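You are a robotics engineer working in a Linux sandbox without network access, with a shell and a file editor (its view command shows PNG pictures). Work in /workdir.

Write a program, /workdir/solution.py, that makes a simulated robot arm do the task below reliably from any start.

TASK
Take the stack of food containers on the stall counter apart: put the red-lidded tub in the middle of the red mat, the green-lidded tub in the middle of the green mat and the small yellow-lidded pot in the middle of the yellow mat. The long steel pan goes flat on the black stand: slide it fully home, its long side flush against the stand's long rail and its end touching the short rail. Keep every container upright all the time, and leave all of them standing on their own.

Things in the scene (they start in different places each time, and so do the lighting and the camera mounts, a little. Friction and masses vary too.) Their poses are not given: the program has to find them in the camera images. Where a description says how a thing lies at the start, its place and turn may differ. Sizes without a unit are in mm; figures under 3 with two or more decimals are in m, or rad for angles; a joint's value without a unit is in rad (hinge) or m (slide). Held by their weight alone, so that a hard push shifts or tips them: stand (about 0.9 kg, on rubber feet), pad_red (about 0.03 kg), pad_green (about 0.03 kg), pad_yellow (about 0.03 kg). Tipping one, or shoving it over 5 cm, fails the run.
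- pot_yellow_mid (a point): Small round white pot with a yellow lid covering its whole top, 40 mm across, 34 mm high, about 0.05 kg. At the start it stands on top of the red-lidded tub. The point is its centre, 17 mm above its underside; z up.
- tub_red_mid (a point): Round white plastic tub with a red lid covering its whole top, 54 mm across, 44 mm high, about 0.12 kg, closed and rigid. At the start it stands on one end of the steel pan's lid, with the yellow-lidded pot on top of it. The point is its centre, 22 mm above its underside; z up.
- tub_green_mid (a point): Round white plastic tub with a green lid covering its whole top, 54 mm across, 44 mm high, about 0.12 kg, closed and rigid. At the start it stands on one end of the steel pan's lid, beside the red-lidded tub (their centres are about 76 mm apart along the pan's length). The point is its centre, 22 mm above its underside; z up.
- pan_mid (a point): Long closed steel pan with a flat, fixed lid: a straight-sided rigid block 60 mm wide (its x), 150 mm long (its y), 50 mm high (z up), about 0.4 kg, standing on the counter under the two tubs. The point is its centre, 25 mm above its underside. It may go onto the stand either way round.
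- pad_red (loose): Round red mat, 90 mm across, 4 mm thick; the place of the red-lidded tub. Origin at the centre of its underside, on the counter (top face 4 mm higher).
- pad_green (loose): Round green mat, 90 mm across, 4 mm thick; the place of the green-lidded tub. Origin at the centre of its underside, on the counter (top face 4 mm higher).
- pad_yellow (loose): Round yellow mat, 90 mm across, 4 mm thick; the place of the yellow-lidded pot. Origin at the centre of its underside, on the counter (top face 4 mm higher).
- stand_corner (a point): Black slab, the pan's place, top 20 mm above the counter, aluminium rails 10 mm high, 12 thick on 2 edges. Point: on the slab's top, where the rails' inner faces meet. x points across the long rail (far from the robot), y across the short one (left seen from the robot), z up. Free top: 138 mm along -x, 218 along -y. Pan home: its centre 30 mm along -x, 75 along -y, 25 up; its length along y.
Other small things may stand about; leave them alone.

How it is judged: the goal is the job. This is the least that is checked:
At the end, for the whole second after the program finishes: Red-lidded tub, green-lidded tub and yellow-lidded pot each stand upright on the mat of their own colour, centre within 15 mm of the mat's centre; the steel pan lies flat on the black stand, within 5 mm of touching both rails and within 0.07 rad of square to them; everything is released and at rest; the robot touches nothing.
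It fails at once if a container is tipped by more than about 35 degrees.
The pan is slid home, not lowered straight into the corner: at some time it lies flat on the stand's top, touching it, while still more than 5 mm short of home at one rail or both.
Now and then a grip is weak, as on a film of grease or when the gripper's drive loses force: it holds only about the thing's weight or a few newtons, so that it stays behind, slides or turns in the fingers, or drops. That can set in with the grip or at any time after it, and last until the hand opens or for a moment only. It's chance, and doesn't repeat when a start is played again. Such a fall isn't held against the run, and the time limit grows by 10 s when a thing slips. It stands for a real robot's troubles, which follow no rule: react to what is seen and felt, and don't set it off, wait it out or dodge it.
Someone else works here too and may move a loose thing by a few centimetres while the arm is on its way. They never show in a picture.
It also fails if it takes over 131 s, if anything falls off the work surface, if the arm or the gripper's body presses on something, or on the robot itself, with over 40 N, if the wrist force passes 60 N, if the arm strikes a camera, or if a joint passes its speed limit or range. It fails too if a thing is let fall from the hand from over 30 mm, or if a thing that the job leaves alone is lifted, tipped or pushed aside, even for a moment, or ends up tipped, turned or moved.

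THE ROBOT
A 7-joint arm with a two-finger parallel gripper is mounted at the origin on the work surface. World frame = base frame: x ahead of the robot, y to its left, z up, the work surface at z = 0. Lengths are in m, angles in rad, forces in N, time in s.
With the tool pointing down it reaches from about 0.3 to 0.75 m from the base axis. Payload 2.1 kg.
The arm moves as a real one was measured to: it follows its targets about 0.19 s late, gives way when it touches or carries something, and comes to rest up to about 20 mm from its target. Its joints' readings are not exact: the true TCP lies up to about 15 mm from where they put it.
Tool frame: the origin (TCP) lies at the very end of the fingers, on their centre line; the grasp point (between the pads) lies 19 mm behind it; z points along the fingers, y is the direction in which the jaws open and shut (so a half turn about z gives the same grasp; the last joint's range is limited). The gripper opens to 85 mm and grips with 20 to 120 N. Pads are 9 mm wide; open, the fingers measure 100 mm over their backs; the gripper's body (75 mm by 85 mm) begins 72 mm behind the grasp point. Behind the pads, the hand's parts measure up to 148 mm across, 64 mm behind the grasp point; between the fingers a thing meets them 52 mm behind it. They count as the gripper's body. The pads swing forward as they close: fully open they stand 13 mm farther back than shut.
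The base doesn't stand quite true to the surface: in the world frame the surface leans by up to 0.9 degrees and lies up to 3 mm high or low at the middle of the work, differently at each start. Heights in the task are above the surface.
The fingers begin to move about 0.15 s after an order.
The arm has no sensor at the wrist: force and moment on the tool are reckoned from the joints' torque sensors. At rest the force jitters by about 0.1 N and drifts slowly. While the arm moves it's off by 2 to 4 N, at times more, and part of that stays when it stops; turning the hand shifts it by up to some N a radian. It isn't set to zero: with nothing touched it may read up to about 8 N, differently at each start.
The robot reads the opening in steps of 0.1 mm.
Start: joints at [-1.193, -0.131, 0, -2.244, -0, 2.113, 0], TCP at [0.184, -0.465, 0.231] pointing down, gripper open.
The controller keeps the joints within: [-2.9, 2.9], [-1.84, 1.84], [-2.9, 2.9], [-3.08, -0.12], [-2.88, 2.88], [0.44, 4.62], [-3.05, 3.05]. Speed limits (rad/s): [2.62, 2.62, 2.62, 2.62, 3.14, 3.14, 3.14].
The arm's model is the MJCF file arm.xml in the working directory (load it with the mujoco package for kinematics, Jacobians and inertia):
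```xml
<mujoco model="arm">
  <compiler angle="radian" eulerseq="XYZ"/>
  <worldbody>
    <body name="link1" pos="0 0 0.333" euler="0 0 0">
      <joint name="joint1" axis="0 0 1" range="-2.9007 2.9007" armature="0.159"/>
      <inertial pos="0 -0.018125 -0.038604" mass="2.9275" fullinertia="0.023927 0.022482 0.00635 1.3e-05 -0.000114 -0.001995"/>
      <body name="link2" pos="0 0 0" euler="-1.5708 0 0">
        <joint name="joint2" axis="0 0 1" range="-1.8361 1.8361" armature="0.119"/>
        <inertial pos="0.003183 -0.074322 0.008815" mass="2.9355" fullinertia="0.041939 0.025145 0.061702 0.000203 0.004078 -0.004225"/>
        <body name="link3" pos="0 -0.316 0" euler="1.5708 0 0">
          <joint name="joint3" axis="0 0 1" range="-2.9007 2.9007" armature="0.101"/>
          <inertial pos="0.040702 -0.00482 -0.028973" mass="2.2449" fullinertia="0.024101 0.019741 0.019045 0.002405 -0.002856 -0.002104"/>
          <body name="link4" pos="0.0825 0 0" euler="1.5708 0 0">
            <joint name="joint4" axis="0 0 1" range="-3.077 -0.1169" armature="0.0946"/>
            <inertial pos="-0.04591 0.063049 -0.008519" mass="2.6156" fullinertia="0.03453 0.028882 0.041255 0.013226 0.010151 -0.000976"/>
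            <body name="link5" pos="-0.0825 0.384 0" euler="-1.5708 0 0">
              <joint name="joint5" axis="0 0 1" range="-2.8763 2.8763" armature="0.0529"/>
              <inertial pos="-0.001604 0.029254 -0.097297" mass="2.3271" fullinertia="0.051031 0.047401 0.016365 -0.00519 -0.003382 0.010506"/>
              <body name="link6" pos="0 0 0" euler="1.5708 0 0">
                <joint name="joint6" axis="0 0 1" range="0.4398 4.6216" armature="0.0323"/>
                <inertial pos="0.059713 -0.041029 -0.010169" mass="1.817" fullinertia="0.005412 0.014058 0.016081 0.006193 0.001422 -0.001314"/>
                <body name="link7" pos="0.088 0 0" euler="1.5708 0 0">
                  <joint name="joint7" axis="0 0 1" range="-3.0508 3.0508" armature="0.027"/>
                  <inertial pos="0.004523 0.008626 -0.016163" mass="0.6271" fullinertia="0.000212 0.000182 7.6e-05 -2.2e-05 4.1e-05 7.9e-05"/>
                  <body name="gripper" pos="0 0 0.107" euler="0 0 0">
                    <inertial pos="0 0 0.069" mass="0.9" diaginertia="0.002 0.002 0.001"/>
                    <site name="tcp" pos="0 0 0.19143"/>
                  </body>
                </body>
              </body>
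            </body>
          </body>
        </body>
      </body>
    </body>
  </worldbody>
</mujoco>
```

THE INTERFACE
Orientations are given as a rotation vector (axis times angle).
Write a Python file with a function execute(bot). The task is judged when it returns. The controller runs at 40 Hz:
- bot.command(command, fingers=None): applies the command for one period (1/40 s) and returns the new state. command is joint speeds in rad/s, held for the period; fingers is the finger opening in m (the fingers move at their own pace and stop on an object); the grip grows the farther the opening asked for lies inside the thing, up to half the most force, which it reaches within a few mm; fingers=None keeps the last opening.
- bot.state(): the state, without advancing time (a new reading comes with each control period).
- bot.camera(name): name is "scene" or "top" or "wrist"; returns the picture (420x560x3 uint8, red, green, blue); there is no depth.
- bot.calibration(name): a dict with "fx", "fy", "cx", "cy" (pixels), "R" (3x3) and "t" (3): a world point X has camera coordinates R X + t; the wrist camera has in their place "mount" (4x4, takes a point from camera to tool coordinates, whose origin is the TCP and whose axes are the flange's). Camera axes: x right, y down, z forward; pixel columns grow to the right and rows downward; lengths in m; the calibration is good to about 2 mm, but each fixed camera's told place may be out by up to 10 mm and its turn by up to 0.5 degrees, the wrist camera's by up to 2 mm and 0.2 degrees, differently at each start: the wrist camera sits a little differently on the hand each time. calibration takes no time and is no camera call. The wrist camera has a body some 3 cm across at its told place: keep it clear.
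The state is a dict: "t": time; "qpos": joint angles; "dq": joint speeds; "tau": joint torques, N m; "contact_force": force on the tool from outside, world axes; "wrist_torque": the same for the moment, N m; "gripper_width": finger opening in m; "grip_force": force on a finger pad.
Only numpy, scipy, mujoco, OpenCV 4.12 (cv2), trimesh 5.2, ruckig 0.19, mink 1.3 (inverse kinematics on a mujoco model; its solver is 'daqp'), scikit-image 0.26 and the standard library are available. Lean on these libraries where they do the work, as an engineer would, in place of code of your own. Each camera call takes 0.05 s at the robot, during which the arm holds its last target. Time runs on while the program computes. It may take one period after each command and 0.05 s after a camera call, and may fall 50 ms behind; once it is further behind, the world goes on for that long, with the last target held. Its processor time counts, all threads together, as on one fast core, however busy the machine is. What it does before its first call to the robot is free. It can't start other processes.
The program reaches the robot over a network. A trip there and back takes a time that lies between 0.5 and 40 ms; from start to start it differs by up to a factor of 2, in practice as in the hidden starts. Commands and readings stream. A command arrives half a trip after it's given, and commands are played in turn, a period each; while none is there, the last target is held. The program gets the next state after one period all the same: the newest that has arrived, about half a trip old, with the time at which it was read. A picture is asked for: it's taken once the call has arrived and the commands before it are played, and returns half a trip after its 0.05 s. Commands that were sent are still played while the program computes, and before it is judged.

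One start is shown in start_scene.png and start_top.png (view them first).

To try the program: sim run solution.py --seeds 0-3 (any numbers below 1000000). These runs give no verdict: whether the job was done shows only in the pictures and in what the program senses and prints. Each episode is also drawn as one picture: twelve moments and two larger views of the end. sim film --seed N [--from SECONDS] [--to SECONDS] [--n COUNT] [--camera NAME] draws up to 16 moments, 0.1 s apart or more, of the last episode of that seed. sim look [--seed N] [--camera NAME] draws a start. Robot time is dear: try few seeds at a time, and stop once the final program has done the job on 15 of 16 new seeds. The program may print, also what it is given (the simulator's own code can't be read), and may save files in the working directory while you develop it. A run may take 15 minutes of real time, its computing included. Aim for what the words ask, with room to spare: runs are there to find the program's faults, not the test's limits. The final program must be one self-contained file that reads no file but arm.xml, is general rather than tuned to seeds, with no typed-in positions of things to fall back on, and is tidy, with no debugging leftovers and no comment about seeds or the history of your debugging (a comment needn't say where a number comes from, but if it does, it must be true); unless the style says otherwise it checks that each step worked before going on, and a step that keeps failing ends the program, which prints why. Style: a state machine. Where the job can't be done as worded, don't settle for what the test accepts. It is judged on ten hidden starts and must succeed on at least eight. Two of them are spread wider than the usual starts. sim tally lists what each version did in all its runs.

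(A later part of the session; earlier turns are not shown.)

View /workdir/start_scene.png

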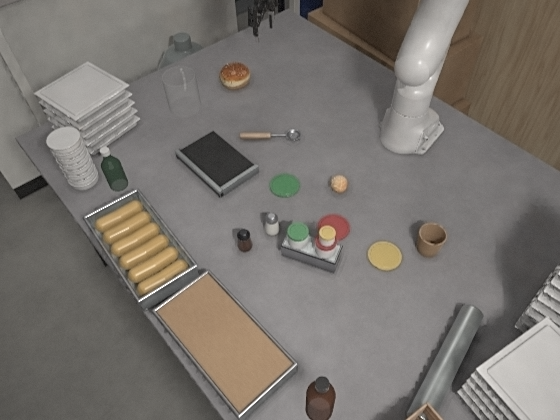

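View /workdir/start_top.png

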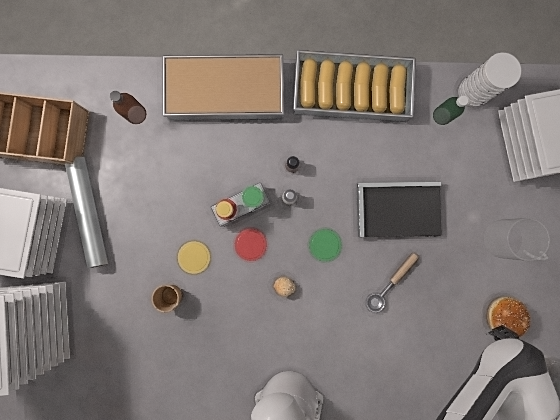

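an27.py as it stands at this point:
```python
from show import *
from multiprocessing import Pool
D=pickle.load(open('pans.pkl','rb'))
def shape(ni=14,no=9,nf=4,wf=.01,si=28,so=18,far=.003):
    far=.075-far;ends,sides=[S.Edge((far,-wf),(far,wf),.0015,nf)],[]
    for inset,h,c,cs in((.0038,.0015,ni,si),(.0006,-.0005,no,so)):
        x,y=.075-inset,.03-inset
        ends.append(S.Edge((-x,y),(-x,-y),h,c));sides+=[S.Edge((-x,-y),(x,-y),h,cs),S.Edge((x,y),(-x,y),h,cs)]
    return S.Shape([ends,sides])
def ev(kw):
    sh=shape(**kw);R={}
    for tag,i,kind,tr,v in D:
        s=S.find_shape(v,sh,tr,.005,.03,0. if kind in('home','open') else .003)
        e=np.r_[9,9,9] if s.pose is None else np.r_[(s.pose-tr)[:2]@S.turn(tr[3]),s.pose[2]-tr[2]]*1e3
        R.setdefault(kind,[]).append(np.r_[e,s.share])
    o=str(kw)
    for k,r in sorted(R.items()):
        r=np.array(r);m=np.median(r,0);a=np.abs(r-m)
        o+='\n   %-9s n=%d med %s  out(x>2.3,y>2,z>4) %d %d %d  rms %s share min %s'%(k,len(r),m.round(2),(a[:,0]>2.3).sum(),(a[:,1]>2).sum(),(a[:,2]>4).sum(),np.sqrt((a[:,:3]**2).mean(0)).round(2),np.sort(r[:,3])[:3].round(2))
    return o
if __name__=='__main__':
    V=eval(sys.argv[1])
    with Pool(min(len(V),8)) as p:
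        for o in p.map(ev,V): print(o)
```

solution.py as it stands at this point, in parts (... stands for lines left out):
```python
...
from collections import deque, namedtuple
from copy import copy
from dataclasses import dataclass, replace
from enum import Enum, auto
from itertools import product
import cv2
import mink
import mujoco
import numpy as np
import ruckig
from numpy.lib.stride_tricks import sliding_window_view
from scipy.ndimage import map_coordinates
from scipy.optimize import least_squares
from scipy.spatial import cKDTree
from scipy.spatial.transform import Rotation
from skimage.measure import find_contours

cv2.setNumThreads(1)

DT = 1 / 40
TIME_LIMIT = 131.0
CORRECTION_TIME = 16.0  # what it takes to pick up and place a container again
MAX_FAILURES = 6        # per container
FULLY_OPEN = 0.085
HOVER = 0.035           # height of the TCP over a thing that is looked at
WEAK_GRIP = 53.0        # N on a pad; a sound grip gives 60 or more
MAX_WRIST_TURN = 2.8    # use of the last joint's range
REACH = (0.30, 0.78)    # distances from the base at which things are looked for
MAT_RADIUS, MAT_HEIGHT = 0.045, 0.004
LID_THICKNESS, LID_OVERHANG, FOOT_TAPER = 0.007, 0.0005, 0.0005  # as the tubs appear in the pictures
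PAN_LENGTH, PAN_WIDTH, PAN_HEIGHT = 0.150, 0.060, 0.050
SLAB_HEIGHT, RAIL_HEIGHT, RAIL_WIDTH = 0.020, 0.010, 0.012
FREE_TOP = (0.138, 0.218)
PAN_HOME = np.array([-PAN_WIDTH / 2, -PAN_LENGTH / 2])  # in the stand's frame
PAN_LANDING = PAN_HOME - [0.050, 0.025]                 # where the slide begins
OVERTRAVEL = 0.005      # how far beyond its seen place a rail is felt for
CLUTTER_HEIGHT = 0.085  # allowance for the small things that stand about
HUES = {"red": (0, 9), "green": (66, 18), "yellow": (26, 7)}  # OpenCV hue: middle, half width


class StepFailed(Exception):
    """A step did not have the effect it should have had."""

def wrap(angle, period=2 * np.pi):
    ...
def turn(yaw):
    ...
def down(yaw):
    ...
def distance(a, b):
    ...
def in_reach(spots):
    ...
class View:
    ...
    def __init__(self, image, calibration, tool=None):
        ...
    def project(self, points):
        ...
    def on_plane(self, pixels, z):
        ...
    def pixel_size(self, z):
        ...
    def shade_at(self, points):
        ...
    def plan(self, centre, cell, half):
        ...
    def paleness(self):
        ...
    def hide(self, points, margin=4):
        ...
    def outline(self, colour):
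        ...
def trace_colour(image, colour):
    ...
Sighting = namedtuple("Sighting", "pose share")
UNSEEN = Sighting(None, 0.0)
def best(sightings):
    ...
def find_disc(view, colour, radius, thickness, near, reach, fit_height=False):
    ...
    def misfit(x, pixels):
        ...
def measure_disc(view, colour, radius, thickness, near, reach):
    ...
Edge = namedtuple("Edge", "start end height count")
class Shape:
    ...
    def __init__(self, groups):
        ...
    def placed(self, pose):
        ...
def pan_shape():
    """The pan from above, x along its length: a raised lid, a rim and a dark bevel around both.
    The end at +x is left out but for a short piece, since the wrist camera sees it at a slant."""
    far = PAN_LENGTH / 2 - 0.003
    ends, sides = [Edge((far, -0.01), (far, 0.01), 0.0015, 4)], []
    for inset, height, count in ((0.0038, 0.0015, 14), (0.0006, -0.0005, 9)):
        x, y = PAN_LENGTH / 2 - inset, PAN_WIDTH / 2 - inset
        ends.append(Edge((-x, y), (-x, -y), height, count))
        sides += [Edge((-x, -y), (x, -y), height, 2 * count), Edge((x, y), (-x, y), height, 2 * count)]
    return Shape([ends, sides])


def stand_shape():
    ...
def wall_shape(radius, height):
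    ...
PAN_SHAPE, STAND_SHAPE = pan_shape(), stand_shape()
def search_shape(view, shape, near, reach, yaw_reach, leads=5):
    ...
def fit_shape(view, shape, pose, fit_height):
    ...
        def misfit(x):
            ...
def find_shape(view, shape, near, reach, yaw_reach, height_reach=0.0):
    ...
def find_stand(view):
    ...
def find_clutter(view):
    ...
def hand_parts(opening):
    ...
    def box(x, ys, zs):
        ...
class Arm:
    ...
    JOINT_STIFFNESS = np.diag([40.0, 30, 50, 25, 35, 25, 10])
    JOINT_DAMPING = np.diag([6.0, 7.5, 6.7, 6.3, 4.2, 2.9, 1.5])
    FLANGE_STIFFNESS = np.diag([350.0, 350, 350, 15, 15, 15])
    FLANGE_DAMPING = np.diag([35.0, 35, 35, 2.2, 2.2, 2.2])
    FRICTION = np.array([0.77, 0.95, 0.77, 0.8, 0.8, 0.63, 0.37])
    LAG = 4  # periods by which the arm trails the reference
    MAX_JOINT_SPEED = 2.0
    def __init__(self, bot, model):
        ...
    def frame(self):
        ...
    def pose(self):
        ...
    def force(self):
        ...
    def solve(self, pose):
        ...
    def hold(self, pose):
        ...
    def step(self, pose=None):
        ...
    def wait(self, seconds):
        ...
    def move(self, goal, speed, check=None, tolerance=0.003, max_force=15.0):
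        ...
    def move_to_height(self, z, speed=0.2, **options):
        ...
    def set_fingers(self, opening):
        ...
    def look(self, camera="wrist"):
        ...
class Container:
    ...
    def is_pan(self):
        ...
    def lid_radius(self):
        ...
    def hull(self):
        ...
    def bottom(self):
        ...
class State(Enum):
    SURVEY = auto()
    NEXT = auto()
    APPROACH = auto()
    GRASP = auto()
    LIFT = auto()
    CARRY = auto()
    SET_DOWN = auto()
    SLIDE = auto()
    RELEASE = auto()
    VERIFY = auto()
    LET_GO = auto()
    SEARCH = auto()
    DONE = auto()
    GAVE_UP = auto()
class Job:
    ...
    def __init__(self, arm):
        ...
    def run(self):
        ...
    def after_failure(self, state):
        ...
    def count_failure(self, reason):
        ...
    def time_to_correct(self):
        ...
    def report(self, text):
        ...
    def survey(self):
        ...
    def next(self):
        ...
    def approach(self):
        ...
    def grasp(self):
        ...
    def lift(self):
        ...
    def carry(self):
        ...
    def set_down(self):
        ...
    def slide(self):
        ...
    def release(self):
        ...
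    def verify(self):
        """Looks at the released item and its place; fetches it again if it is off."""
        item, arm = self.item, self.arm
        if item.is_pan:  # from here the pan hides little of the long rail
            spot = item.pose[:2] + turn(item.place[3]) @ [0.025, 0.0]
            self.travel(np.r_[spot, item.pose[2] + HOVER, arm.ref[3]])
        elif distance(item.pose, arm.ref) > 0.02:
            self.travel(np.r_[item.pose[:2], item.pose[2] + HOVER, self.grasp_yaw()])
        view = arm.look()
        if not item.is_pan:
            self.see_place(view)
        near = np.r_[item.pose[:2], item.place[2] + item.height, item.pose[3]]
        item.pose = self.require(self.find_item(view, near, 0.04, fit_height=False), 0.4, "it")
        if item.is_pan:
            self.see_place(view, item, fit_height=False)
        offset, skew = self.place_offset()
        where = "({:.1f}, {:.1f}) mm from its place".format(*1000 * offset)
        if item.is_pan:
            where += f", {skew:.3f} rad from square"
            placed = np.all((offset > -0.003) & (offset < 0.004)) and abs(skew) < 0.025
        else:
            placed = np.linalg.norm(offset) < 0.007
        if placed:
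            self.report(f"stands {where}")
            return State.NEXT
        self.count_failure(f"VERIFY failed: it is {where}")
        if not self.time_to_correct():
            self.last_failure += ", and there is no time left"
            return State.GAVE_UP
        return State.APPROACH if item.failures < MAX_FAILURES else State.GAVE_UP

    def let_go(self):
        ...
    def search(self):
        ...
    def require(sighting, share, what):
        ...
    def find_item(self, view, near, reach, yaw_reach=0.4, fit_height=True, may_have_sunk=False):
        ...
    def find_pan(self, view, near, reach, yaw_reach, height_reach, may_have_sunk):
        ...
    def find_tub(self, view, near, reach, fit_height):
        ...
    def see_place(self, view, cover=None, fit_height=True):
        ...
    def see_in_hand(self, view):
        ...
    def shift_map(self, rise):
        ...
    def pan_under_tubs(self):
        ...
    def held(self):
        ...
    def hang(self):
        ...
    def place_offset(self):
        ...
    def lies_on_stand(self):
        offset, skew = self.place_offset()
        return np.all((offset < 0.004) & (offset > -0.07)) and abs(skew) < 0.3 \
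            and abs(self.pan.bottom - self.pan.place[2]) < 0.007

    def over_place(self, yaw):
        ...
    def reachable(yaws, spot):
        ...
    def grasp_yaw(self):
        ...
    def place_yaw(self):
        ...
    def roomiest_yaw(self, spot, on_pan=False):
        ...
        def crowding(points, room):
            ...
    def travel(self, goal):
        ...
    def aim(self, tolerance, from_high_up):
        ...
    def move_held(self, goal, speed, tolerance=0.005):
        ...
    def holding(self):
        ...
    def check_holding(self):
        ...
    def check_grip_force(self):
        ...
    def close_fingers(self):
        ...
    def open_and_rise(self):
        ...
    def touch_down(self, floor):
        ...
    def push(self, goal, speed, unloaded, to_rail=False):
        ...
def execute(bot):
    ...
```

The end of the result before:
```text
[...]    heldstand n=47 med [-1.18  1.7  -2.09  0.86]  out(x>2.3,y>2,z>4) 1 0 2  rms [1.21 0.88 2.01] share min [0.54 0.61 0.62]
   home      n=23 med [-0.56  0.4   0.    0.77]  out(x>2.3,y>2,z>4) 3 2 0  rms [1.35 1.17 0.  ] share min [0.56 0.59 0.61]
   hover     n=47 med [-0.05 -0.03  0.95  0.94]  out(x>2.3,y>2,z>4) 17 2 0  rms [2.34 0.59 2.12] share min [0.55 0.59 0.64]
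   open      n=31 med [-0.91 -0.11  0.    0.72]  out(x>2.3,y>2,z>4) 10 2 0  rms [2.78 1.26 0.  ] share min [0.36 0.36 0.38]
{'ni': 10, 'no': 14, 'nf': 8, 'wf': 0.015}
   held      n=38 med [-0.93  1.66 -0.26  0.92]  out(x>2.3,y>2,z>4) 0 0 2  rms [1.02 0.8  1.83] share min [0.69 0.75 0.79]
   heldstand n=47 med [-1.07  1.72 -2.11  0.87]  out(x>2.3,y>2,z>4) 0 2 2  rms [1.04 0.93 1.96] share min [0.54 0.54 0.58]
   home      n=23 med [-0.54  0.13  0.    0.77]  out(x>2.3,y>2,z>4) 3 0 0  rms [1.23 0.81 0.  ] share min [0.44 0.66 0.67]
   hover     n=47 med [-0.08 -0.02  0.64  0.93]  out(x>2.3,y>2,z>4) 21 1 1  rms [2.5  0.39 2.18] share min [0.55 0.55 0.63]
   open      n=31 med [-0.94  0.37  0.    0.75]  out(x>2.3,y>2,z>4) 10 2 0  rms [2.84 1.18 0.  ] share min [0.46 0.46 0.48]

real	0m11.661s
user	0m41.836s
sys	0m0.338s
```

```bash
cd /workdir && cat > an28.py <<'E'
from an27 import *
sh=shape()
for tag,i,kind,tr,v in D:
    if kind in('hover','open','home'):
        s=S.find_shape(v,sh,tr,.005,.03,0. if kind in('home','open') else .003)
        e=np.r_[(s.pose-tr)[:2]@S.turn(tr[3]),s.pose[2]-tr[2]]*1e3
        print(tag,i,kind,e.round(1),round(s.share,2),'*'*int(abs(e[0]+.5)>2.3))
E
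python an28.py
```

```text
96688 45 hover [-0.6  0.3 -1.5] 0.85 
96688 46 open [ 4.8 -0.1  0. ] 0.5 *
96688 56 hover [-3.9 -0.   3.6] 0.93 *
96688 57 hover [-4.  -0.   2.8] 0.98 *
96688 58 open [-5.5 -0.5  0. ] 0.47 *
96688 60 hover [1.  0.1 2.2] 0.95 
96688 61 hover [0.6 0.  2.8] 0.98 
96688 62 open [-0.8 -0.4  0. ] 0.46 
96688 64 hover [-4.  -0.   3.2] 0.96 *
96688 65 hover [-3.9 -0.   3.3] 0.98 *
96688 66 open [-5.4 -0.9  0. ] 0.48 *
96688 68 hover [-3.9 -0.1  3.5] 0.93 *
96688 69 hover [-3.9 -0.1  3.3] 0.97 *
96688 70 open [-5.6 -1.1  0. ] 0.46 *
96688 72 hover [-3.8 -0.   3.3] 0.97 *
96688 73 hover [-3.8 -0.1  3.2] 0.98 *
96688 74 open [-5.1  0.4  0. ] 0.55 *
s1 45 hover [-0.6  0.3 -1.5] 0.85 
s1 46 open [ 4.8 -0.1  0. ] 0.5 *
s1 56 hover [-3.9 -0.   3.6] 0.93 *
s1 57 hover [-4.  -0.   2.8] 0.98 *
s1 58 open [-5.5 -0.5  0. ] 0.47 *
s1 60 hover [1.  0.1 2.2] 0.95 
s1 61 hover [0.6 0.  2.8] 0.98 
s1 62 open [-0.8 -0.4  0. ] 0.46 
s1 64 hover [-4.  -0.   3.2] 0.96 *
s1 65 hover [-3.9 -0.   3.3] 0.98 *
s1 66 open [-5.4 -0.9  0. ] 0.48 *
s1 68 hover [-3.9 -0.1  3.5] 0.93 *
s1 69 hover [-3.9 -0.1  3.3] 0.97 *
s1 70 open [-5.6 -1.1  0. ] 0.46 *
s1 72 hover [-3.8 -0.   3.3] 0.97 *
s1 73 hover [-3.8 -0.1  3.2] 0.98 *
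s1 74 open [-5.1  0.4  0. ] 0.55 *
49574 26 hover [ 1.3 -0.9  3.4] 0.67 
49574 34 home [ 0.5 -0.1  0. ] 0.84 
50873 34 home [-0.4  1.   0. ] 0.7 
49739 34 home [-0.1 -1.   0. ] 0.98 
45392 41 home [-0.5  0.8  0. ] 0.89 
62790 37 home [3.1 1.5 0. ] 0.89 *
62790 46 home [-0.8  1.1  0. ] 0.81 
17714 26 hover [-0.  -0.  -1.5] 0.89 
17714 27 open [-0.9  0.9  0. ] 0.97 
17714 33 home [-1.   0.4  0. ] 0.85 
65253 25 hover [-0.   0.  -1.5] 0.96 
65253 26 hover [ 0.   0.  -1.5] 0.98 
65253 27 open [0.4 1.1 0. ] 1.0 
65253 33 home [-0.8  1.2  0. ] 0.85 
59344 27 hover [-0.  -0.  -1.5] 1.0 
59344 28 open [-0.3  1.1  0. ] 0.75 
59344 34 home [-0.4 -1.4  0. ] 0.68 
82199 29 hover [-0.  -0.  -1.4] 0.87 
82199 30 open [-0.8  0.9  0. ] 0.64 
82199 39 hover [-0.  -0.  -1.5] 0.87 
82199 40 hover [-0.   0.  -1.5] 0.87 
82199 41 open [-1.3 -1.   0. ] 0.63 
82199 45 hover [ 0.  -0.  -1.5] 0.85 
82199 46 hover [ 0.   0.  -1.6] 0.92 
82199 47 open [-1.1 -1.   0. ] 0.6 
82199 49 home [-1.2 -0.7  0. ] 0.85 
30754 29 hover [ 0.1 -0.  -1.5] 0.85 
30754 30 open [0. 1. 0.] 0.85 
30754 37 home [-0.4  0.1  0. ] 0.85 
51683 28 hover [ 0.   0.  -1.5] 0.92 
51683 29 open [-1.   1.3  0. ] 0.71 
51683 35 home [-0.8  0.1  0. ] 0.85 
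23263 46 hover [0.  0.  0.2] 0.93 
23263 47 open [-0.4 -1.9  0. ] 0.82 
23263 53 home [-4.5 -0.9  0. ] 0.74 *
23263 54 hover [ 0.   3.2 -2.3] 0.83 
23263 55 hover [-0.1 -3.   1. ] 0.75 
23263 56 open [-1.4 -3.   0. ] 0.78 
23263 58 home [-1.8  3.2  0. ] 0.9 
29331 26 hover [-0.  0. -0.] 0.84 
29331 27 open [-0.5  1.2  0. ] 0.88 
55536 40 hover [-0. -0. -0.] 1.0 
55536 41 open [-0.6  1.2  0. ] 1.0 
55536 45 hover [-3.   0.1 -1.1] 0.74 *
55536 54 home [-0.7  0.5  0. ] 0.79 
72727 27 hover [ 0.   0.  -0.1] 0.85 
72727 28 open [-0.9  1.2  0. ] 0.76 
72727 31 hover [ 0.1 -0.1  0.9] 0.95 
72727 32 open [-0.8  1.   0. ] 0.77 
72727 39 home [-0.5 -0.5  0. ] 0.69 
93858 27 hover [-0.  0. -0.] 1.0 
93858 28 open [0.1 0.9 0. ] 0.88 
93858 34 home [-0.7 -0.1  0. ] 0.65 
91049 27 hover [-0.  0.  0.] 0.88 
91049 28 open [0.8 1.6 0. ] 0.95 
91049 34 home [-0.7 -0.7  0. ] 0.85 
60261 26 hover [ 0. -0. -0.] 0.99 
60261 27 open [-1.3  0.9  0. ] 0.87 
60261 33 home [-0.5  0.7  0. ] 0.99 
03937 33 home [-1.2  0.1  0. ] 0.88 
58377 26 hover [-0.   0.  -0.1] 0.85 
58377 27 open [-1.4  0.4  0. ] 1.0 
58377 33 home [-0.4 -0.8  0. ] 0.79 
27875 24 hover [-0.  -0.   0.1] 0.93 
27875 25 open [0.4 2.  0. ] 0.61 
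27875 31 home [-4.4  1.1  0. ] 0.59 *
27875 35 home [-4.1  1.1  0. ] 0.86 *
```

```bash
cd /workdir && sed -i "s/^D=pickle.load(open('pans.pkl','rb'))/D=[d for d in pickle.load(open('pans.pkl','rb')) if d[0] not in('96688','s1')]*4/; s/    sh=shape(\*\*kw);R={}/    sh=shape(**kw);R={};rng=np.random.default_rng(1)/; s/s=S.find_shape(v,sh,tr,.005/s=S.find_shape(v,sh,tr+rng.normal(0,1,4)*[.0013,.0013,.001,.007],.005/" an27.py && python an27.py "[{},dict(ni=12,no=12),dict(ni=14,no=14),dict(ni=11,no=14),dict(ni=14,no=14,si=24,so=24),dict(ni=14,no=14,nf=6),dict(ni=12,no=12,si=24,so=24),dict(ni=12,no=12,nf=8,far=.002)]"
```

```text
{}
   held      n=128 med [-0.76  1.83  0.02  0.92]  out(x>2.3,y>2,z>4) 0 1 2  rms [0.91 0.72 1.75] share min [0.67 0.69 0.7 ]
   heldstand n=156 med [-0.97  1.95 -2.4   0.85]  out(x>2.3,y>2,z>4) 7 11 14  rms [1.16 0.98 2.36] share min [0.39 0.43 0.61]
   home      n=92 med [-0.71  0.14 -0.03  0.85]  out(x>2.3,y>2,z>4) 12 1 0  rms [1.4  0.89 0.92] share min [0.59 0.62 0.63]
   hover     n=100 med [-0.   -0.   -0.83  0.88]  out(x>2.3,y>2,z>4) 1 3 5  rms [0.39 0.58 1.31] share min [0.51 0.67 0.67]
   open      n=76 med [-0.75  1.07 -0.1   0.8 ]  out(x>2.3,y>2,z>4) 0 9 0  rms [0.66 1.13 0.96] share min [0.48 0.48 0.49]
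{'ni': 12, 'no': 12}
   held      n=128 med [-0.82  1.84 -0.02  0.92]  out(x>2.3,y>2,z>4) 0 1 2  rms [0.88 0.73 1.75] share min [0.69 0.69 0.7 ]
   heldstand n=156 med [-0.89  1.99 -2.37  0.85]  out(x>2.3,y>2,z>4) 0 11 12  rms [0.89 0.97 2.28] share min [0.5 0.5 0.5]
   home      n=92 med [-0.65  0.13 -0.03  0.86]  out(x>2.3,y>2,z>4) 5 2 0  rms [0.94 0.94 0.92] share min [0.57 0.61 0.64]
   hover     n=100 med [ 0.01 -0.   -0.86  0.89]  out(x>2.3,y>2,z>4) 5 2 2  rms [0.71 0.45 1.2 ] share min [0.57 0.57 0.57]
   open      n=76 med [-0.74  1.07 -0.1   0.8 ]  out(x>2.3,y>2,z>4) 0 11 0  rms [0.62 1.25 0.96] share min [0.48 0.48 0.49]
{'ni': 14, 'no': 14}
   held      n=128 med [-0.83  1.83 -0.03  0.93]  out(x>2.3,y>2,z>4) 0 1 3  rms [0.89 0.73 1.8 ] share min [0.67 0.81 0.81]
   heldstand n=156 med [-0.88  2.01 -2.4   0.86]  out(x>2.3,y>2,z>4) 0 10 14  rms [0.88 0.96 2.39] share min [0.5 0.5 0.5]
   home      n=92 med [-0.66  0.15 -0.03  0.87]  out(x>2.3,y>2,z>4) 5 2 0  rms [0.93 0.94 0.92] share min [0.54 0.56 0.59]
   hover     n=100 med [ 0.01 -0.   -0.8   0.88]  out(x>2.3,y>2,z>4) 5 3 0  rms [0.72 0.56 1.18] share min [0.5  0.53 0.56]
   open      n=76 med [-0.73  1.07 -0.1   0.8 ]  out(x>2.3,y>2,z>4) 0 10 0  rms [0.62 1.24 0.96] share min [0.48 0.49 0.49]
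{'ni': 11, 'no': 14}
   held      n=128 med [-0.85  1.84 -0.04  0.92]  out(x>2.3,y>2,z>4) 0 1 3  rms [0.87 0.73 1.8 ] share min [0.69 0.8  0.8 ]
   heldstand n=156 med [-0.86  2.01 -2.34  0.84]  out(x>2.3,y>2,z>4) 0 7 13  rms [0.89 0.9  2.32] share min [0.44 0.44 0.44]
   home      n=92 med [-0.63  0.15 -0.03  0.84]  out(x>2.3,y>2,z>4) 17 2 0  rms [1.47 0.94 0.92] share min [0.48 0.48 0.48]
   hover     n=100 med [ 0.03 -0.   -0.68  0.88]  out(x>2.3,y>2,z>4) 12 4 0  rms [1.08 0.64 1.24] share min [0.55 0.55 0.62]
   open      n=76 med [-0.74  1.06 -0.1   0.8 ]  out(x>2.3,y>2,z>4) 0 10 0  rms [0.6  1.23 0.96] share min [0.48 0.49 0.49]
{'ni': 14, 'no': 14, 'si': 24, 'so': 24}
   held      n=128 med [-0.83  1.86  0.06  0.94]  out(x>2.3,y>2,z>4) 0 2 3  rms [0.89 0.77 1.85] share min [0.7  0.78 0.79]
   heldstand n=156 med [-0.9   1.97 -2.6   0.83]  out(x>2.3,y>2,z>4) 2 7 16  rms [1.01 0.92 2.29] share min [0.36 0.5  0.5 ]
   home      n=92 med [-0.66  0.11 -0.03  0.87]  out(x>2.3,y>2,z>4) 6 0 0  rms [1.   0.81 0.92] share min [0.56 0.64 0.64]
   hover     n=100 med [ 0.02  0.   -0.82  0.88]  out(x>2.3,y>2,z>4) 3 4 0  rms [0.59 0.6  1.3 ] share min [0.5  0.53 0.56]
   open      n=76 med [-0.72  1.09 -0.1   0.79]  out(x>2.3,y>2,z>4) 0 8 0  rms [0.63 1.21 0.96] share min [0.41 0.46 0.49]
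{'ni': 14, 'no': 14, 'nf': 6}
   held      n=128 med [-0.83  1.83 -0.03  0.93]  out(x>2.3,y>2,z>4) 0 2 3  rms [0.89 0.78 1.79] share min [0.67 0.81 0.81]
   heldstand n=156 med [-0.88  2.   -2.36  0.85]  out(x>2.3,y>2,z>4) 1 10 13  rms [0.93 0.96 2.36] share min [0.43 0.5  0.5 ]
   home      n=92 med [-0.64  0.16 -0.03  0.82]  out(x>2.3,y>2,z>4) 7 2 0  rms [1.03 0.93 0.92] share min [0.54 0.56 0.58]
   hover     n=100 med [ 0.02 -0.   -0.52  0.88]  out(x>2.3,y>2,z>4) 4 4 1  rms [0.65 0.63 1.23] share min [0.53 0.56 0.59]
   open      n=76 med [-0.73  1.07 -0.1   0.8 ]  out(x>2.3,y>2,z>4) 0 11 0  rms [0.62 1.25 0.96] share min [0.48 0.49 0.49]
{'ni': 12, 'no': 12, 'si': 24, 'so': 24}
   held      n=128 med [-0.82  1.88  0.02  0.94]  out(x>2.3,y>2,z>4) 0 3 4  rms [0.88 0.81 1.89] share min [0.7  0.7  0.76]
   heldstand n=156 med [-0.9   1.91 -2.35  0.83]  out(x>2.3,y>2,z>4) 0 5 16  rms [0.9  0.85 2.35] share min [0.5  0.5  0.54]
   home      n=92 med [-0.65  0.11 -0.03  0.86]  out(x>2.3,y>2,z>4) 5 0 0  rms [0.94 0.8  0.92] share min [0.57 0.64 0.64]
   hover     n=100 med [ 0.02  0.   -0.84  0.86]  out(x>2.3,y>2,z>4) 5 3 0  rms [0.72 0.63 1.33] share min [0.5  0.52 0.52]
   open      n=76 med [-0.74  1.1  -0.1   0.78]  out(x>2.3,y>2,z>4) 0 10 0  rms [0.62 1.23 0.96] share min [0.4  0.46 0.46]
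{'ni': 12, 'no': 12, 'nf': 8, 'far': 0.002}
   held      n=128 med [-0.82  1.84 -0.02  0.92]  out(x>2.3,y>2,z>4) 0 1 2  rms [0.88 0.73 1.75] share min [0.69 0.69 0.7 ]
   heldstand n=156 med [-0.89  1.97 -2.38  0.85]  out(x>2.3,y>2,z>4) 0 10 12  rms [0.89 0.95 2.29] share min [0.5 0.5 0.5]
   home      n=92 med [-0.65  0.12 -0.03  0.81]  out(x>2.3,y>2,z>4) 6 5 0  rms [0.99 1.09 0.92] share min [0.59 0.61 0.64]
   hover     n=100 med [-0.03  0.05 -1.49  0.91]  out(x>2.3,y>2,z>4) 7 1 0  rms [0.81 0.4  1.34] share min [0.53 0.53 0.55]
   open      n=76 med [-0.74  1.07 -0.1   0.8 ]  out(x>2.3,y>2,z>4) 0 11 0  rms [0.62 1.24 0.96] share min [0.48 0.48 0.49]
```

```bash
cd /workdir && python - <<'E'
s=open('solution.py').read()
def rep(a,b):
    global s
    assert s.count(a)==1,a
    s=s.replace(a,b)
rep("CORRECTION_TIME = 16.0","CORRECTION_TIME = 23.0")
rep('''    for inset, height, count in ((0.0038, 0.0015, 14), (0.0006, -0.0005, 9)):
''','''    for inset, height in ((0.0038, 0.0015), (0.0006, -0.0005)):
''')
rep("height, count))\n        sides += [Edge((-x, -y), (x, -y), height, 2 * count), Edge((x, y), (-x, y), height, 2 * count)]",
    "height, 12))\n        sides += [Edge((-x, -y), (x, -y), height, 24), Edge((x, y), (-x, y), height, 24)]")
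rep("CLUTTER_HEIGHT = 0.085","MAX_GAP = 0.003         # between the pan and a rail, as seen\nMAX_OVERLAP = 0.006     # seeming only: the pan's two rims can be taken for each other\nCLUTTER_HEIGHT = 0.085")
rep("(offset > -0.003) & (offset < 0.004)","(offset > -MAX_GAP) & (offset < MAX_OVERLAP)")
rep("(offset < 0.004) & (offset > -0.07)","(offset > -0.07) & (offset < MAX_OVERLAP)")
open('solution.py','w').write(s)
E
awk 'length>110' solution.py; md5sum solution.py; sim run solution.py --seeds 209,200
```

```text
707b8912bb963a0c1c564d48960ca89a  solution.py
seed 209: ran (74.75 s, 1.55 s of it while the program computed)
  peaks (forces smoothed over 0.04 s; joint_speed as a share of its limit): {'wrist_N': 8.74, 'joint_speed': 0.55}
  printed:
     12.9 s  yellow pot: stands (0.8, -3.3) mm from its place
     25.7 s  red tub: stands (0.9, -2.8) mm from its place
     39.4 s  green tub: stands (-0.0, -1.7) mm from its place
     64.3 s  pan: stands (0.1, 4.1) mm from its place, 0.004 rad from square
     67.5 s  yellow pot: stands (1.0, -3.1) mm from its place
     70.7 s  red tub: stands (0.9, -2.8) mm from its place
     73.5 s  green tub: stands (0.1, -1.7) mm from its place
    Done: every container stands in its place.
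seed 200: ran (75.37 s, 1.57 s of it while the program computed)
  peaks (forces smoothed over 0.04 s; joint_speed as a share of its limit): {'wrist_N': 9.95, 'joint_speed': 0.45}
  printed:
     13.3 s  yellow pot: stands (1.3, -1.6) mm from its place
     27.0 s  red tub: stands (0.1, -1.9) mm from its place
     40.2 s  green tub: stands (1.9, -1.5) mm from its place
     63.9 s  pan: stands (-1.1, 0.9) mm from its place, 0.005 rad from square
     67.7 s  yellow pot: stands (1.4, -1.7) mm from its place
     71.2 s  red tub: stands (0.1, -1.9) mm from its place
     74.1 s  green tub: stands (1.3, -1.8) mm from its place
    Done: every container stands in its place.
seed 200 drawn, picture: /workdir/pics/film_47_200.png
seed 209 drawn, picture: /workdir/pics/film_47_209.png
2 run
```

```bash
cd /workdir && sim run solution.py --seeds 212-215
```

```text
seed 212: ran (73.43 s, 1.7 s of it while the program computed)
  peaks (forces smoothed over 0.04 s; joint_speed as a share of its limit): {'wrist_N': 9.23, 'joint_speed': 0.5}
  printed:
     12.8 s  yellow pot: stands (1.0, -2.4) mm from its place
     27.2 s  red tub: stands (0.5, -2.9) mm from its place
     40.4 s  green tub: stands (2.6, -1.6) mm from its place
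     61.9 s  pan: stands (-1.5, -1.8) mm from its place, 0.013 rad from square
     65.3 s  yellow pot: stands (1.7, -2.4) mm from its place
     68.5 s  red tub: stands (0.7, -2.6) mm from its place
     72.1 s  green tub: stands (2.5, -1.7) mm from its place
    Done: every container stands in its place.
seed 213: ran (81.74 s, 1.72 s of it while the program computed)
  peaks (forces smoothed over 0.04 s; joint_speed as a share of its limit): {'wrist_N': 8.64, 'joint_speed': 0.38}
  printed:
     13.8 s  yellow pot: stands (1.2, -2.4) mm from its place
     28.2 s  red tub: stands (0.2, -1.5) mm from its place
     42.0 s  green tub: stands (0.3, -2.8) mm from its place
     58.2 s  pan: SLIDE failed: the grip is weak
     70.3 s  pan: stands (-0.6, 0.9) mm from its place, 0.002 rad from square
     73.5 s  yellow pot: stands (1.1, -2.5) mm from its place
     76.8 s  red tub: stands (0.2, -1.4) mm from its place
     80.4 s  green tub: stands (0.4, -2.9) mm from its place
    Done: every container stands in its place.
seed 214: ran (77.03 s, 1.88 s of it while the program computed)
  peaks (forces smoothed over 0.04 s; joint_speed as a share of its limit): {'wrist_N': 12.23, 'joint_speed': 0.63}; upsets: ['pad_red was moved 24 mm at 2.7 s']
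  printed:
     13.5 s  yellow pot: stands (1.2, -1.6) mm from its place
     28.5 s  red tub: stands (2.0, -1.6) mm from its place
     42.2 s  green tub: stands (-0.9, -3.5) mm from its place
     65.0 s  pan: stands (-1.4, 0.7) mm from its place, 0.008 rad from square
     68.1 s  yellow pot: stands (1.3, -1.5) mm from its place
     72.1 s  red tub: stands (2.0, -1.6) mm from its place
     75.7 s  green tub: stands (-1.0, -3.4) mm from its place
    Done: every container stands in its place.
seed 215: ran (75.52 s, 1.52 s of it while the program computed)
  peaks (forces smoothed over 0.04 s; joint_speed as a share of its limit): {'wrist_N': 7.5, 'joint_speed': 0.53}; upsets: ['pad_red was moved 25 mm at 2.0 s']
  printed:
     13.4 s  yellow pot: stands (1.2, -3.3) mm from its place
     27.5 s  red tub: stands (-0.1, -3.3) mm from its place
     41.9 s  green tub: stands (1.6, -2.5) mm from its place
     64.8 s  pan: stands (-0.1, 1.1) mm from its place, -0.002 rad from square
     68.0 s  yellow pot: stands (1.4, -3.4) mm from its place
     71.3 s  red tub: stands (-0.3, -3.3) mm from its place
     74.2 s  green tub: stands (1.3, -2.6) mm from its place
    Done: every container stands in its place.
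seed 212 drawn, picture: /workdir/pics/film_51_212.png
seed 213 drawn, picture: /workdir/pics/film_51_213.png
seed 214 drawn, picture: /workdir/pics/film_51_214.png
seed 215 drawn, picture: /workdir/pics/film_51_215.png
4 run
```

```bash
cd /workdir && sim run solution.py --seeds 216-219
```

```text
seed 216: ran (75.58 s, 1.93 s of it while the program computed)
  peaks (forces smoothed over 0.04 s; joint_speed as a share of its limit): {'wrist_N': 8.31, 'joint_speed': 0.47}; upsets: ['pad_red was moved 17 mm at 1.6 s']
  printed:
     13.4 s  yellow pot: stands (1.2, -3.7) mm from its place
     27.2 s  red tub: stands (-0.8, -2.1) mm from its place
     41.5 s  green tub: stands (2.2, -1.9) mm from its place
     64.4 s  pan: stands (-1.1, 1.0) mm from its place, 0.002 rad from square
     67.6 s  yellow pot: stands (1.1, -3.7) mm from its place
     70.5 s  red tub: stands (-0.8, -1.8) mm from its place
     74.3 s  green tub: stands (2.4, -1.8) mm from its place
    Done: every container stands in its place.
seed 217: ran (79.77 s, 2.17 s of it while the program computed)
  peaks (forces smoothed over 0.04 s; joint_speed as a share of its limit): {'wrist_N': 7.83, 'joint_speed': 0.51}
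  printed:
     14.7 s  yellow pot: stands (0.7, -1.6) mm from its place
     29.8 s  red tub: stands (-0.7, -3.6) mm from its place
     44.2 s  green tub: stands (2.2, -2.7) mm from its place
     69.2 s  pan: stands (-0.5, 1.4) mm from its place, -0.001 rad from square
     72.3 s  yellow pot: stands (0.1, -1.8) mm from its place
     75.3 s  red tub: stands (-0.4, -3.3) mm from its place
     78.5 s  green tub: stands (2.5, -2.6) mm from its place
    Done: every container stands in its place.
seed 218: ran (79.11 s, 1.65 s of it while the program computed)
  peaks (forces smoothed over 0.04 s; joint_speed as a share of its limit): {'wrist_N': 10.53, 'joint_speed': 0.5}; upsets: ['pad_red was moved 30 mm at 7.2 s']
  printed:
     13.2 s  yellow pot: stands (0.7, -2.8) mm from its place
     28.4 s  red tub: stands (1.0, -2.6) mm from its place
     33.6 s  green tub: GRASP failed: the grip is weak
     45.6 s  green tub: stands (-0.8, -2.9) mm from its place
     68.7 s  pan: stands (-0.7, 1.1) mm from its place, 0.005 rad from square
     71.8 s  yellow pot: stands (0.7, -2.8) mm from its place
     74.8 s  red tub: stands (1.0, -2.5) mm from its place
     77.8 s  green tub: stands (-0.9, -2.9) mm from its place
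    Done: every container stands in its place.
seed 219: ran (75.23 s, 2.2 s of it while the program computed)
  peaks (forces smoothed over 0.04 s; joint_speed as a share of its limit): {'wrist_N': 7.12, 'joint_speed': 0.53}; upsets: ['pad_red was moved 19 mm at 1.8 s']
  printed:
     13.7 s  yellow pot: stands (0.1, -2.4) mm from its place
     27.7 s  red tub: stands (0.9, -2.5) mm from its place
     41.5 s  green tub: stands (2.0, -2.1) mm from its place
     64.9 s  pan: stands (-0.2, 0.7) mm from its place, -0.003 rad from square
     68.0 s  yellow pot: stands (0.2, -2.5) mm from its place
     70.9 s  red tub: stands (1.0, -2.6) mm from its place
     73.9 s  green tub: stands (2.1, -2.0) mm from its place
    Done: every container stands in its place.
seed 216 drawn, picture: /workdir/pics/film_55_216.png
seed 217 drawn, picture: /workdir/pics/film_55_217.png
seed 218 drawn, picture: /workdir/pics/film_55_218.png
seed 219 drawn, picture: /workdir/pics/film_55_219.png
4 run
```

```bash
cd /workdir && sim run solution.py --seeds 220-223
```

```text
seed 220: ran (84.39 s, 1.63 s of it while the program computed)
  peaks (forces smoothed over 0.04 s; joint_speed as a share of its limit): {'wrist_N': 7.82, 'joint_speed': 0.43}
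  printed:
      6.3 s  yellow pot: GRASP failed: the grip is weak
     18.3 s  yellow pot: stands (0.2, -1.8) mm from its place
     32.1 s  red tub: stands (0.9, -2.5) mm from its place
     37.4 s  green tub: GRASP failed: the grip is weak
     51.0 s  green tub: stands (1.8, -3.1) mm from its place
     73.7 s  pan: stands (-1.1, 0.0) mm from its place, 0.002 rad from square
     77.1 s  yellow pot: stands (-0.1, -2.0) mm from its place
     80.0 s  red tub: stands (0.6, -2.7) mm from its place
     83.1 s  green tub: stands (1.9, -3.1) mm from its place
    Done: every container stands in its place.
seed 221: ran (75.43 s, 2.19 s of it while the program computed)
  peaks (forces smoothed over 0.04 s; joint_speed as a share of its limit): {'wrist_N': 10.02, 'joint_speed': 0.44}; upsets: ['pad_red was moved 17 mm at 18.2 s']
  printed:
     14.1 s  yellow pot: stands (-0.5, -2.9) mm from its place
     28.7 s  red tub: stands (1.7, -2.3) mm from its place
     41.5 s  green tub: stands (0.9, -2.6) mm from its place
     64.7 s  pan: stands (-0.2, 1.0) mm from its place, -0.001 rad from square
     67.7 s  yellow pot: stands (-0.5, -3.2) mm from its place
     71.2 s  red tub: stands (1.7, -2.3) mm from its place
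     74.1 s  green tub: stands (0.7, -2.5) mm from its place
    Done: every container stands in its place.
seed 222: ran (75.58 s, 1.79 s of it while the program computed)
  peaks (forces smoothed over 0.04 s; joint_speed as a share of its limit): {'wrist_N': 9.46, 'joint_speed': 0.44}; upsets: ['pad_red was moved 31 mm at 2.4 s']
  printed:
     13.7 s  yellow pot: stands (2.1, -2.1) mm from its place
     28.5 s  red tub: stands (0.2, -2.0) mm from its place
     42.4 s  green tub: stands (0.1, -2.0) mm from its place
     64.3 s  pan: stands (-0.8, 1.1) mm from its place, -0.002 rad from square
     68.3 s  yellow pot: stands (2.1, -2.0) mm from its place
     71.5 s  red tub: stands (0.1, -2.0) mm from its place
     74.3 s  green tub: stands (-0.0, -2.2) mm from its place
    Done: every container stands in its place.
seed 223: ran (80.42 s, 2.17 s of it while the program computed)
  peaks (forces smoothed over 0.04 s; joint_speed as a share of its limit): {'wrist_N': 8.69, 'joint_speed': 0.51}; upsets: ['pad_red was moved 23 mm at 22.8 s']
  printed:
     13.2 s  yellow pot: stands (-1.1, -2.1) mm from its place
     29.4 s  red tub: stands (1.8, -2.1) mm from its place
     43.8 s  green tub: stands (-0.1, -3.2) mm from its place
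     68.4 s  pan: stands (-1.6, 0.9) mm from its place, 0.004 rad from square
     72.1 s  yellow pot: stands (-0.8, -2.0) mm from its place
     75.8 s  red tub: stands (1.8, -2.0) mm from its place
     79.1 s  green tub: stands (-0.0, -3.2) mm from its place
    Done: every container stands in its place.
seed 220 drawn, picture: /workdir/pics/film_59_220.png
seed 221 drawn, picture: /workdir/pics/film_59_221.png
seed 222 drawn, picture: /workdir/pics/film_59_222.png
seed 223 drawn, picture: /workdir/pics/film_59_223.png
4 run
```

```bash
cd /workdir && sim run solution.py --seeds 224-227; sim tally | tail -6; md5sum solution.py; python - <<'E'
import cv2,numpy as np,glob,os
ims=[]
for s in range(212,228):
    f=max(glob.glob(f'pics/film_*_{s}.png'),key=os.path.getmtime);im=cv2.imread(f)
    t=cv2.resize(im[675+50:675+330,600+110:600+490],None,fx=1.3,fy=1.3,interpolation=cv2.INTER_CUBIC);cv2.putText(t,str(s),(4,20),0,.7,(0,255,255),2);ims.append(t)
cv2.imwrite('m.png',np.vstack([np.hstack(ims[i:i+4]) for i in range(0,16,4)]))
E
```

View /workdir/m.png

```text
seed 224: ran (75.01 s, 1.69 s of it while the program computed)
  peaks (forces smoothed over 0.04 s; joint_speed as a share of its limit): {'wrist_N': 9.44, 'joint_speed': 0.59}
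  printed:
     13.3 s  yellow pot: stands (3.1, -2.2) mm from its place
     27.3 s  red tub: stands (-0.5, -2.3) mm from its place
     40.3 s  green tub: stands (0.5, -2.5) mm from its place
     63.4 s  pan: stands (-0.6, 0.9) mm from its place, 0.002 rad from square
     66.9 s  yellow pot: stands (3.0, -2.3) mm from its place
     70.5 s  red tub: stands (-0.8, -2.4) mm from its place
     73.7 s  green tub: stands (0.4, -2.5) mm from its place
    Done: every container stands in its place.
seed 225: ran (74.79 s, 1.62 s of it while the program computed)
  peaks (forces smoothed over 0.04 s; joint_speed as a share of its limit): {'wrist_N': 10.42, 'joint_speed': 0.53}; upsets: ['pad_red was moved 20 mm at 1.7 s']
  printed:
     13.3 s  yellow pot: stands (0.2, -1.9) mm from its place
     28.2 s  red tub: stands (-0.8, -2.1) mm from its place
     41.5 s  green tub: stands (0.7, -3.0) mm from its place
     64.2 s  pan: stands (-1.2, 0.9) mm from its place, 0.004 rad from square
     67.3 s  yellow pot: stands (0.1, -1.9) mm from its place
     70.6 s  red tub: stands (-0.7, -1.8) mm from its place
     73.5 s  green tub: stands (0.5, -2.8) mm from its place
    Done: every container stands in its place.
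seed 226: ran (74.47 s, 1.49 s of it while the program computed)
  peaks (forces smoothed over 0.04 s; joint_speed as a share of its limit): {'wrist_N': 6.76, 'joint_speed': 0.57}; upsets: ['pad_red was moved 32 mm at 2.7 s']
  printed:
     13.5 s  yellow pot: stands (0.3, -2.7) mm from its place
     27.8 s  red tub: stands (2.1, -1.9) mm from its place
     41.3 s  green tub: stands (1.4, -1.4) mm from its place
     64.2 s  pan: stands (0.3, 0.9) mm from its place, -0.003 rad from square
     67.0 s  yellow pot: stands (-0.2, -2.9) mm from its place
     70.3 s  red tub: stands (2.1, -1.9) mm from its place
     73.2 s  green tub: stands (1.4, -1.3) mm from its place
    Done: every container stands in its place.
seed 227: ran (75.93 s, 1.61 s of it while the program computed)
  peaks (forces smoothed over 0.04 s; joint_speed as a share of its limit): {'wrist_N': 11.94, 'joint_speed': 0.59}; upsets: ['pad_red was moved 24 mm at 2.8 s']
  printed:
     14.4 s  yellow pot: stands (-0.6, -2.4) mm from its place
     28.3 s  red tub: stands (1.4, -1.7) mm from its place
     41.7 s  green tub: stands (-3.4, 2.2) mm from its place
     65.0 s  pan: stands (-0.5, 0.1) mm from its place, -0.002 rad from square
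     68.3 s  yellow pot: stands (-1.0, -2.5) mm from its place
     71.7 s  red tub: stands (1.3, -1.7) mm from its place
     74.6 s  green tub: stands (-3.3, 2.2) mm from its place
    Done: every container stands in its place.
seed 224 drawn, picture: /workdir/pics/film_63_224.png
seed 225 drawn, picture: /workdir/pics/film_63_225.png
seed 226 drawn, picture: /workdir/pics/film_63_226.png
seed 227 drawn, picture: /workdir/pics/film_63_227.png
4 run
version 15, solution.py: 4 runs, on seeds 200-203; peak wrist force 10 N, highest fall 0 mm, largest shift of a thing to be left alone 0 mm
version 16, dev.py: 1 runs, on seeds 200; peak wrist force 10 N, highest fall 0 mm, largest shift of a thing to be left alone 0 mm
version 17, dev.py: 1 runs, on seeds 202; peak wrist force 11 N, highest fall 0 mm, largest shift of a thing to be left alone 0 mm
version 18, solution.py: 8 runs, on seeds 204-211; peak wrist force 10 N, highest fall 0 mm, largest shift of a thing to be left alone 0 mm
version 19, dev.py: 1 runs, on seeds 209; peak wrist force 8 N, highest fall 0 mm, largest shift of a thing to be left alone 0 mm
version 20, solution.py as it stands: 18 runs, on seeds 200,209,212-227; peak wrist force 12 N, highest fall 0 mm, largest shift of a thing to be left alone 0 mm
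707b8912bb963a0c1c564d48960ca89a  solution.py
```

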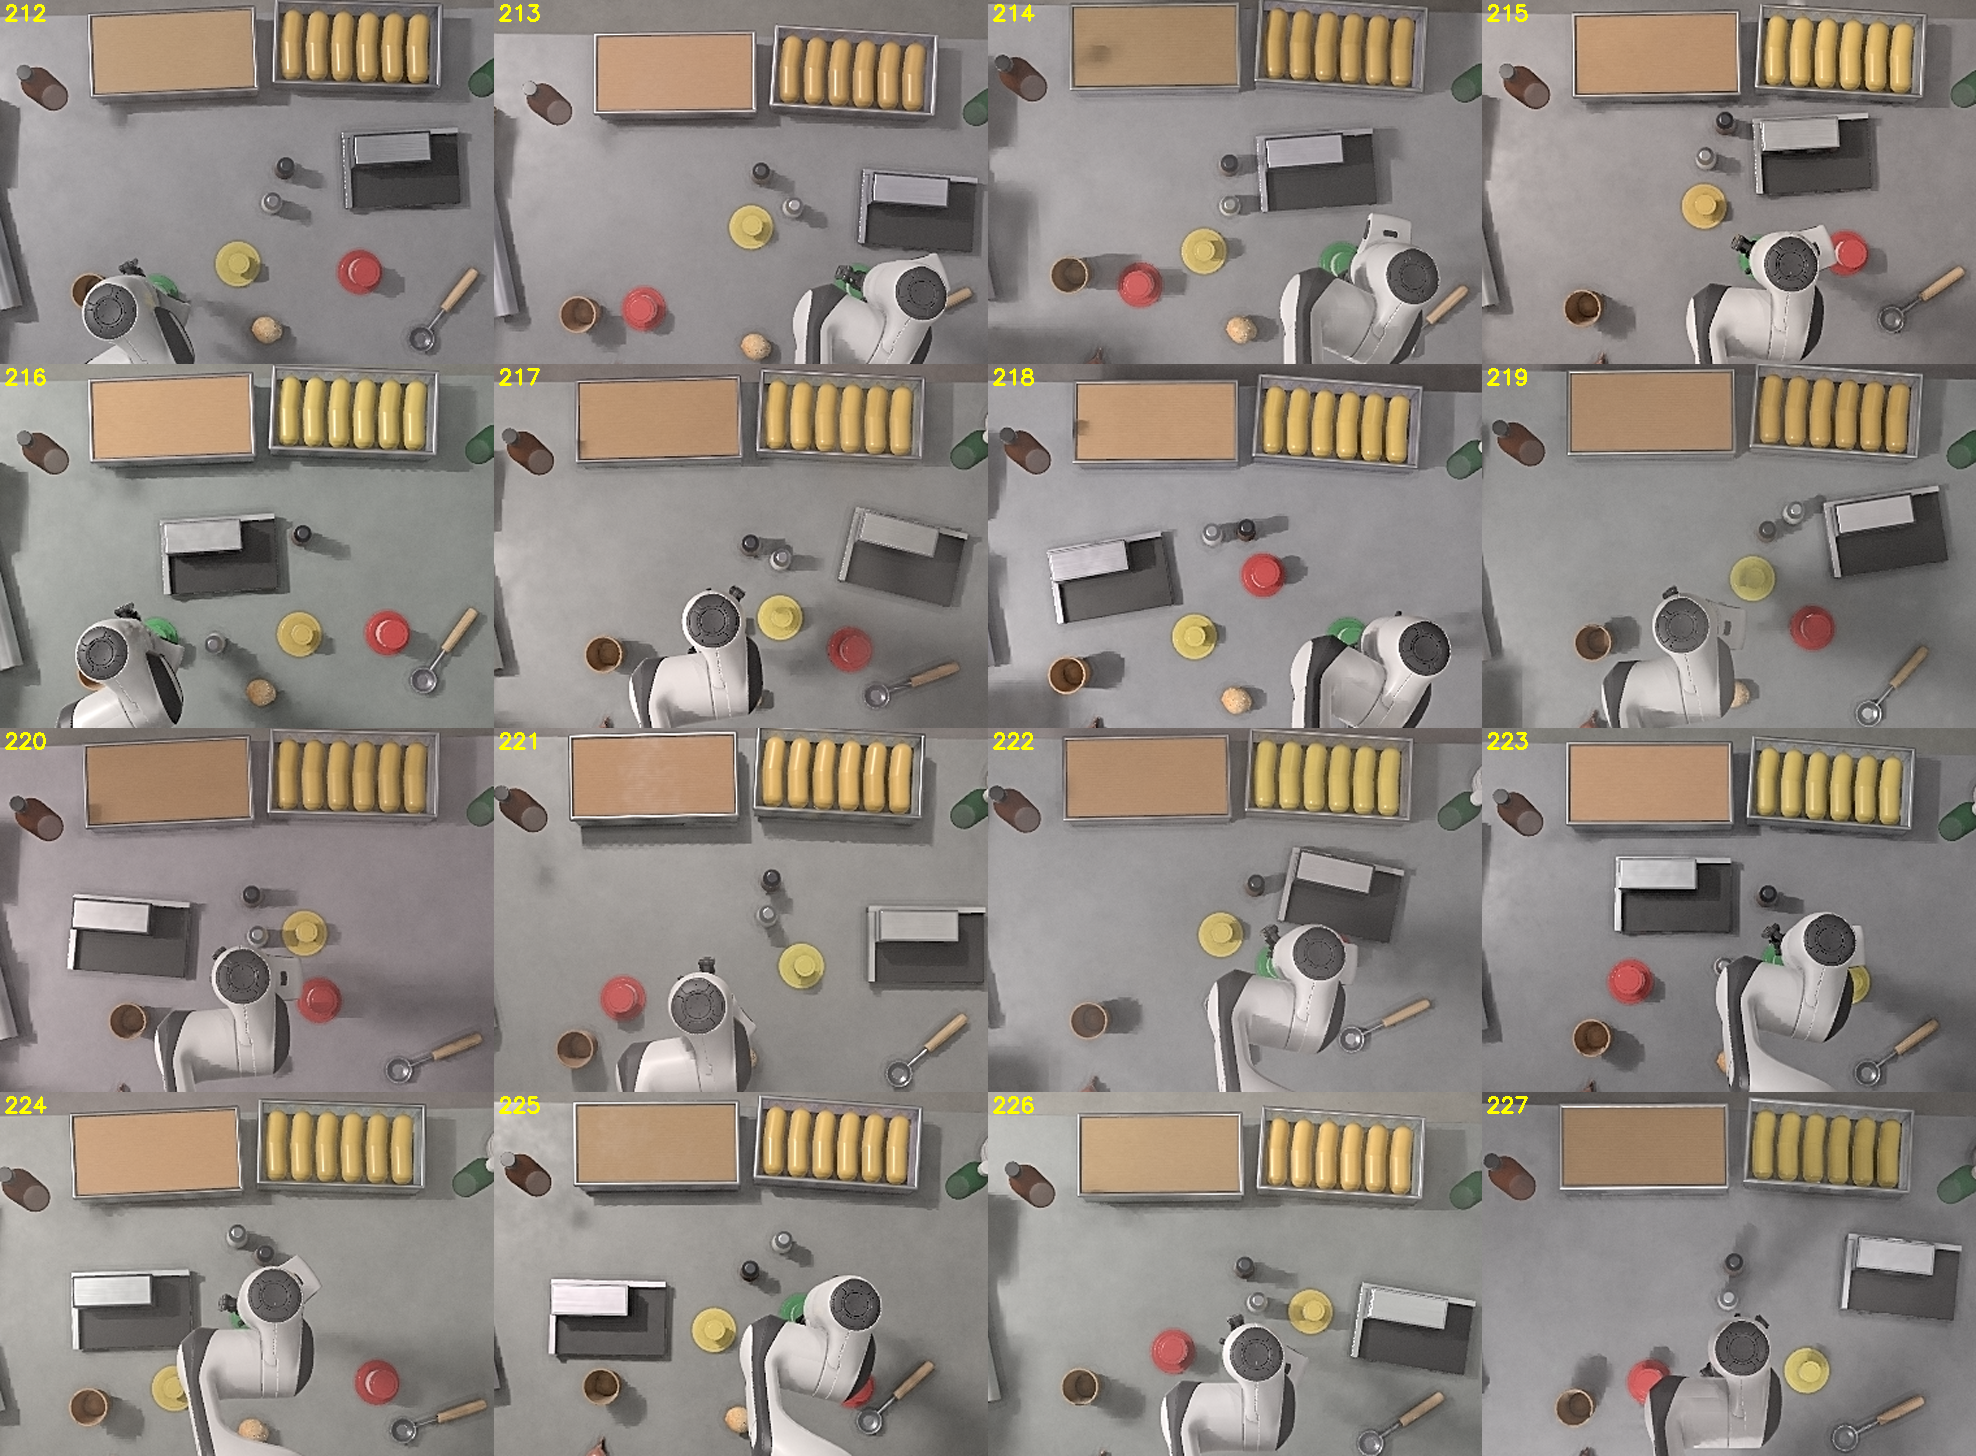

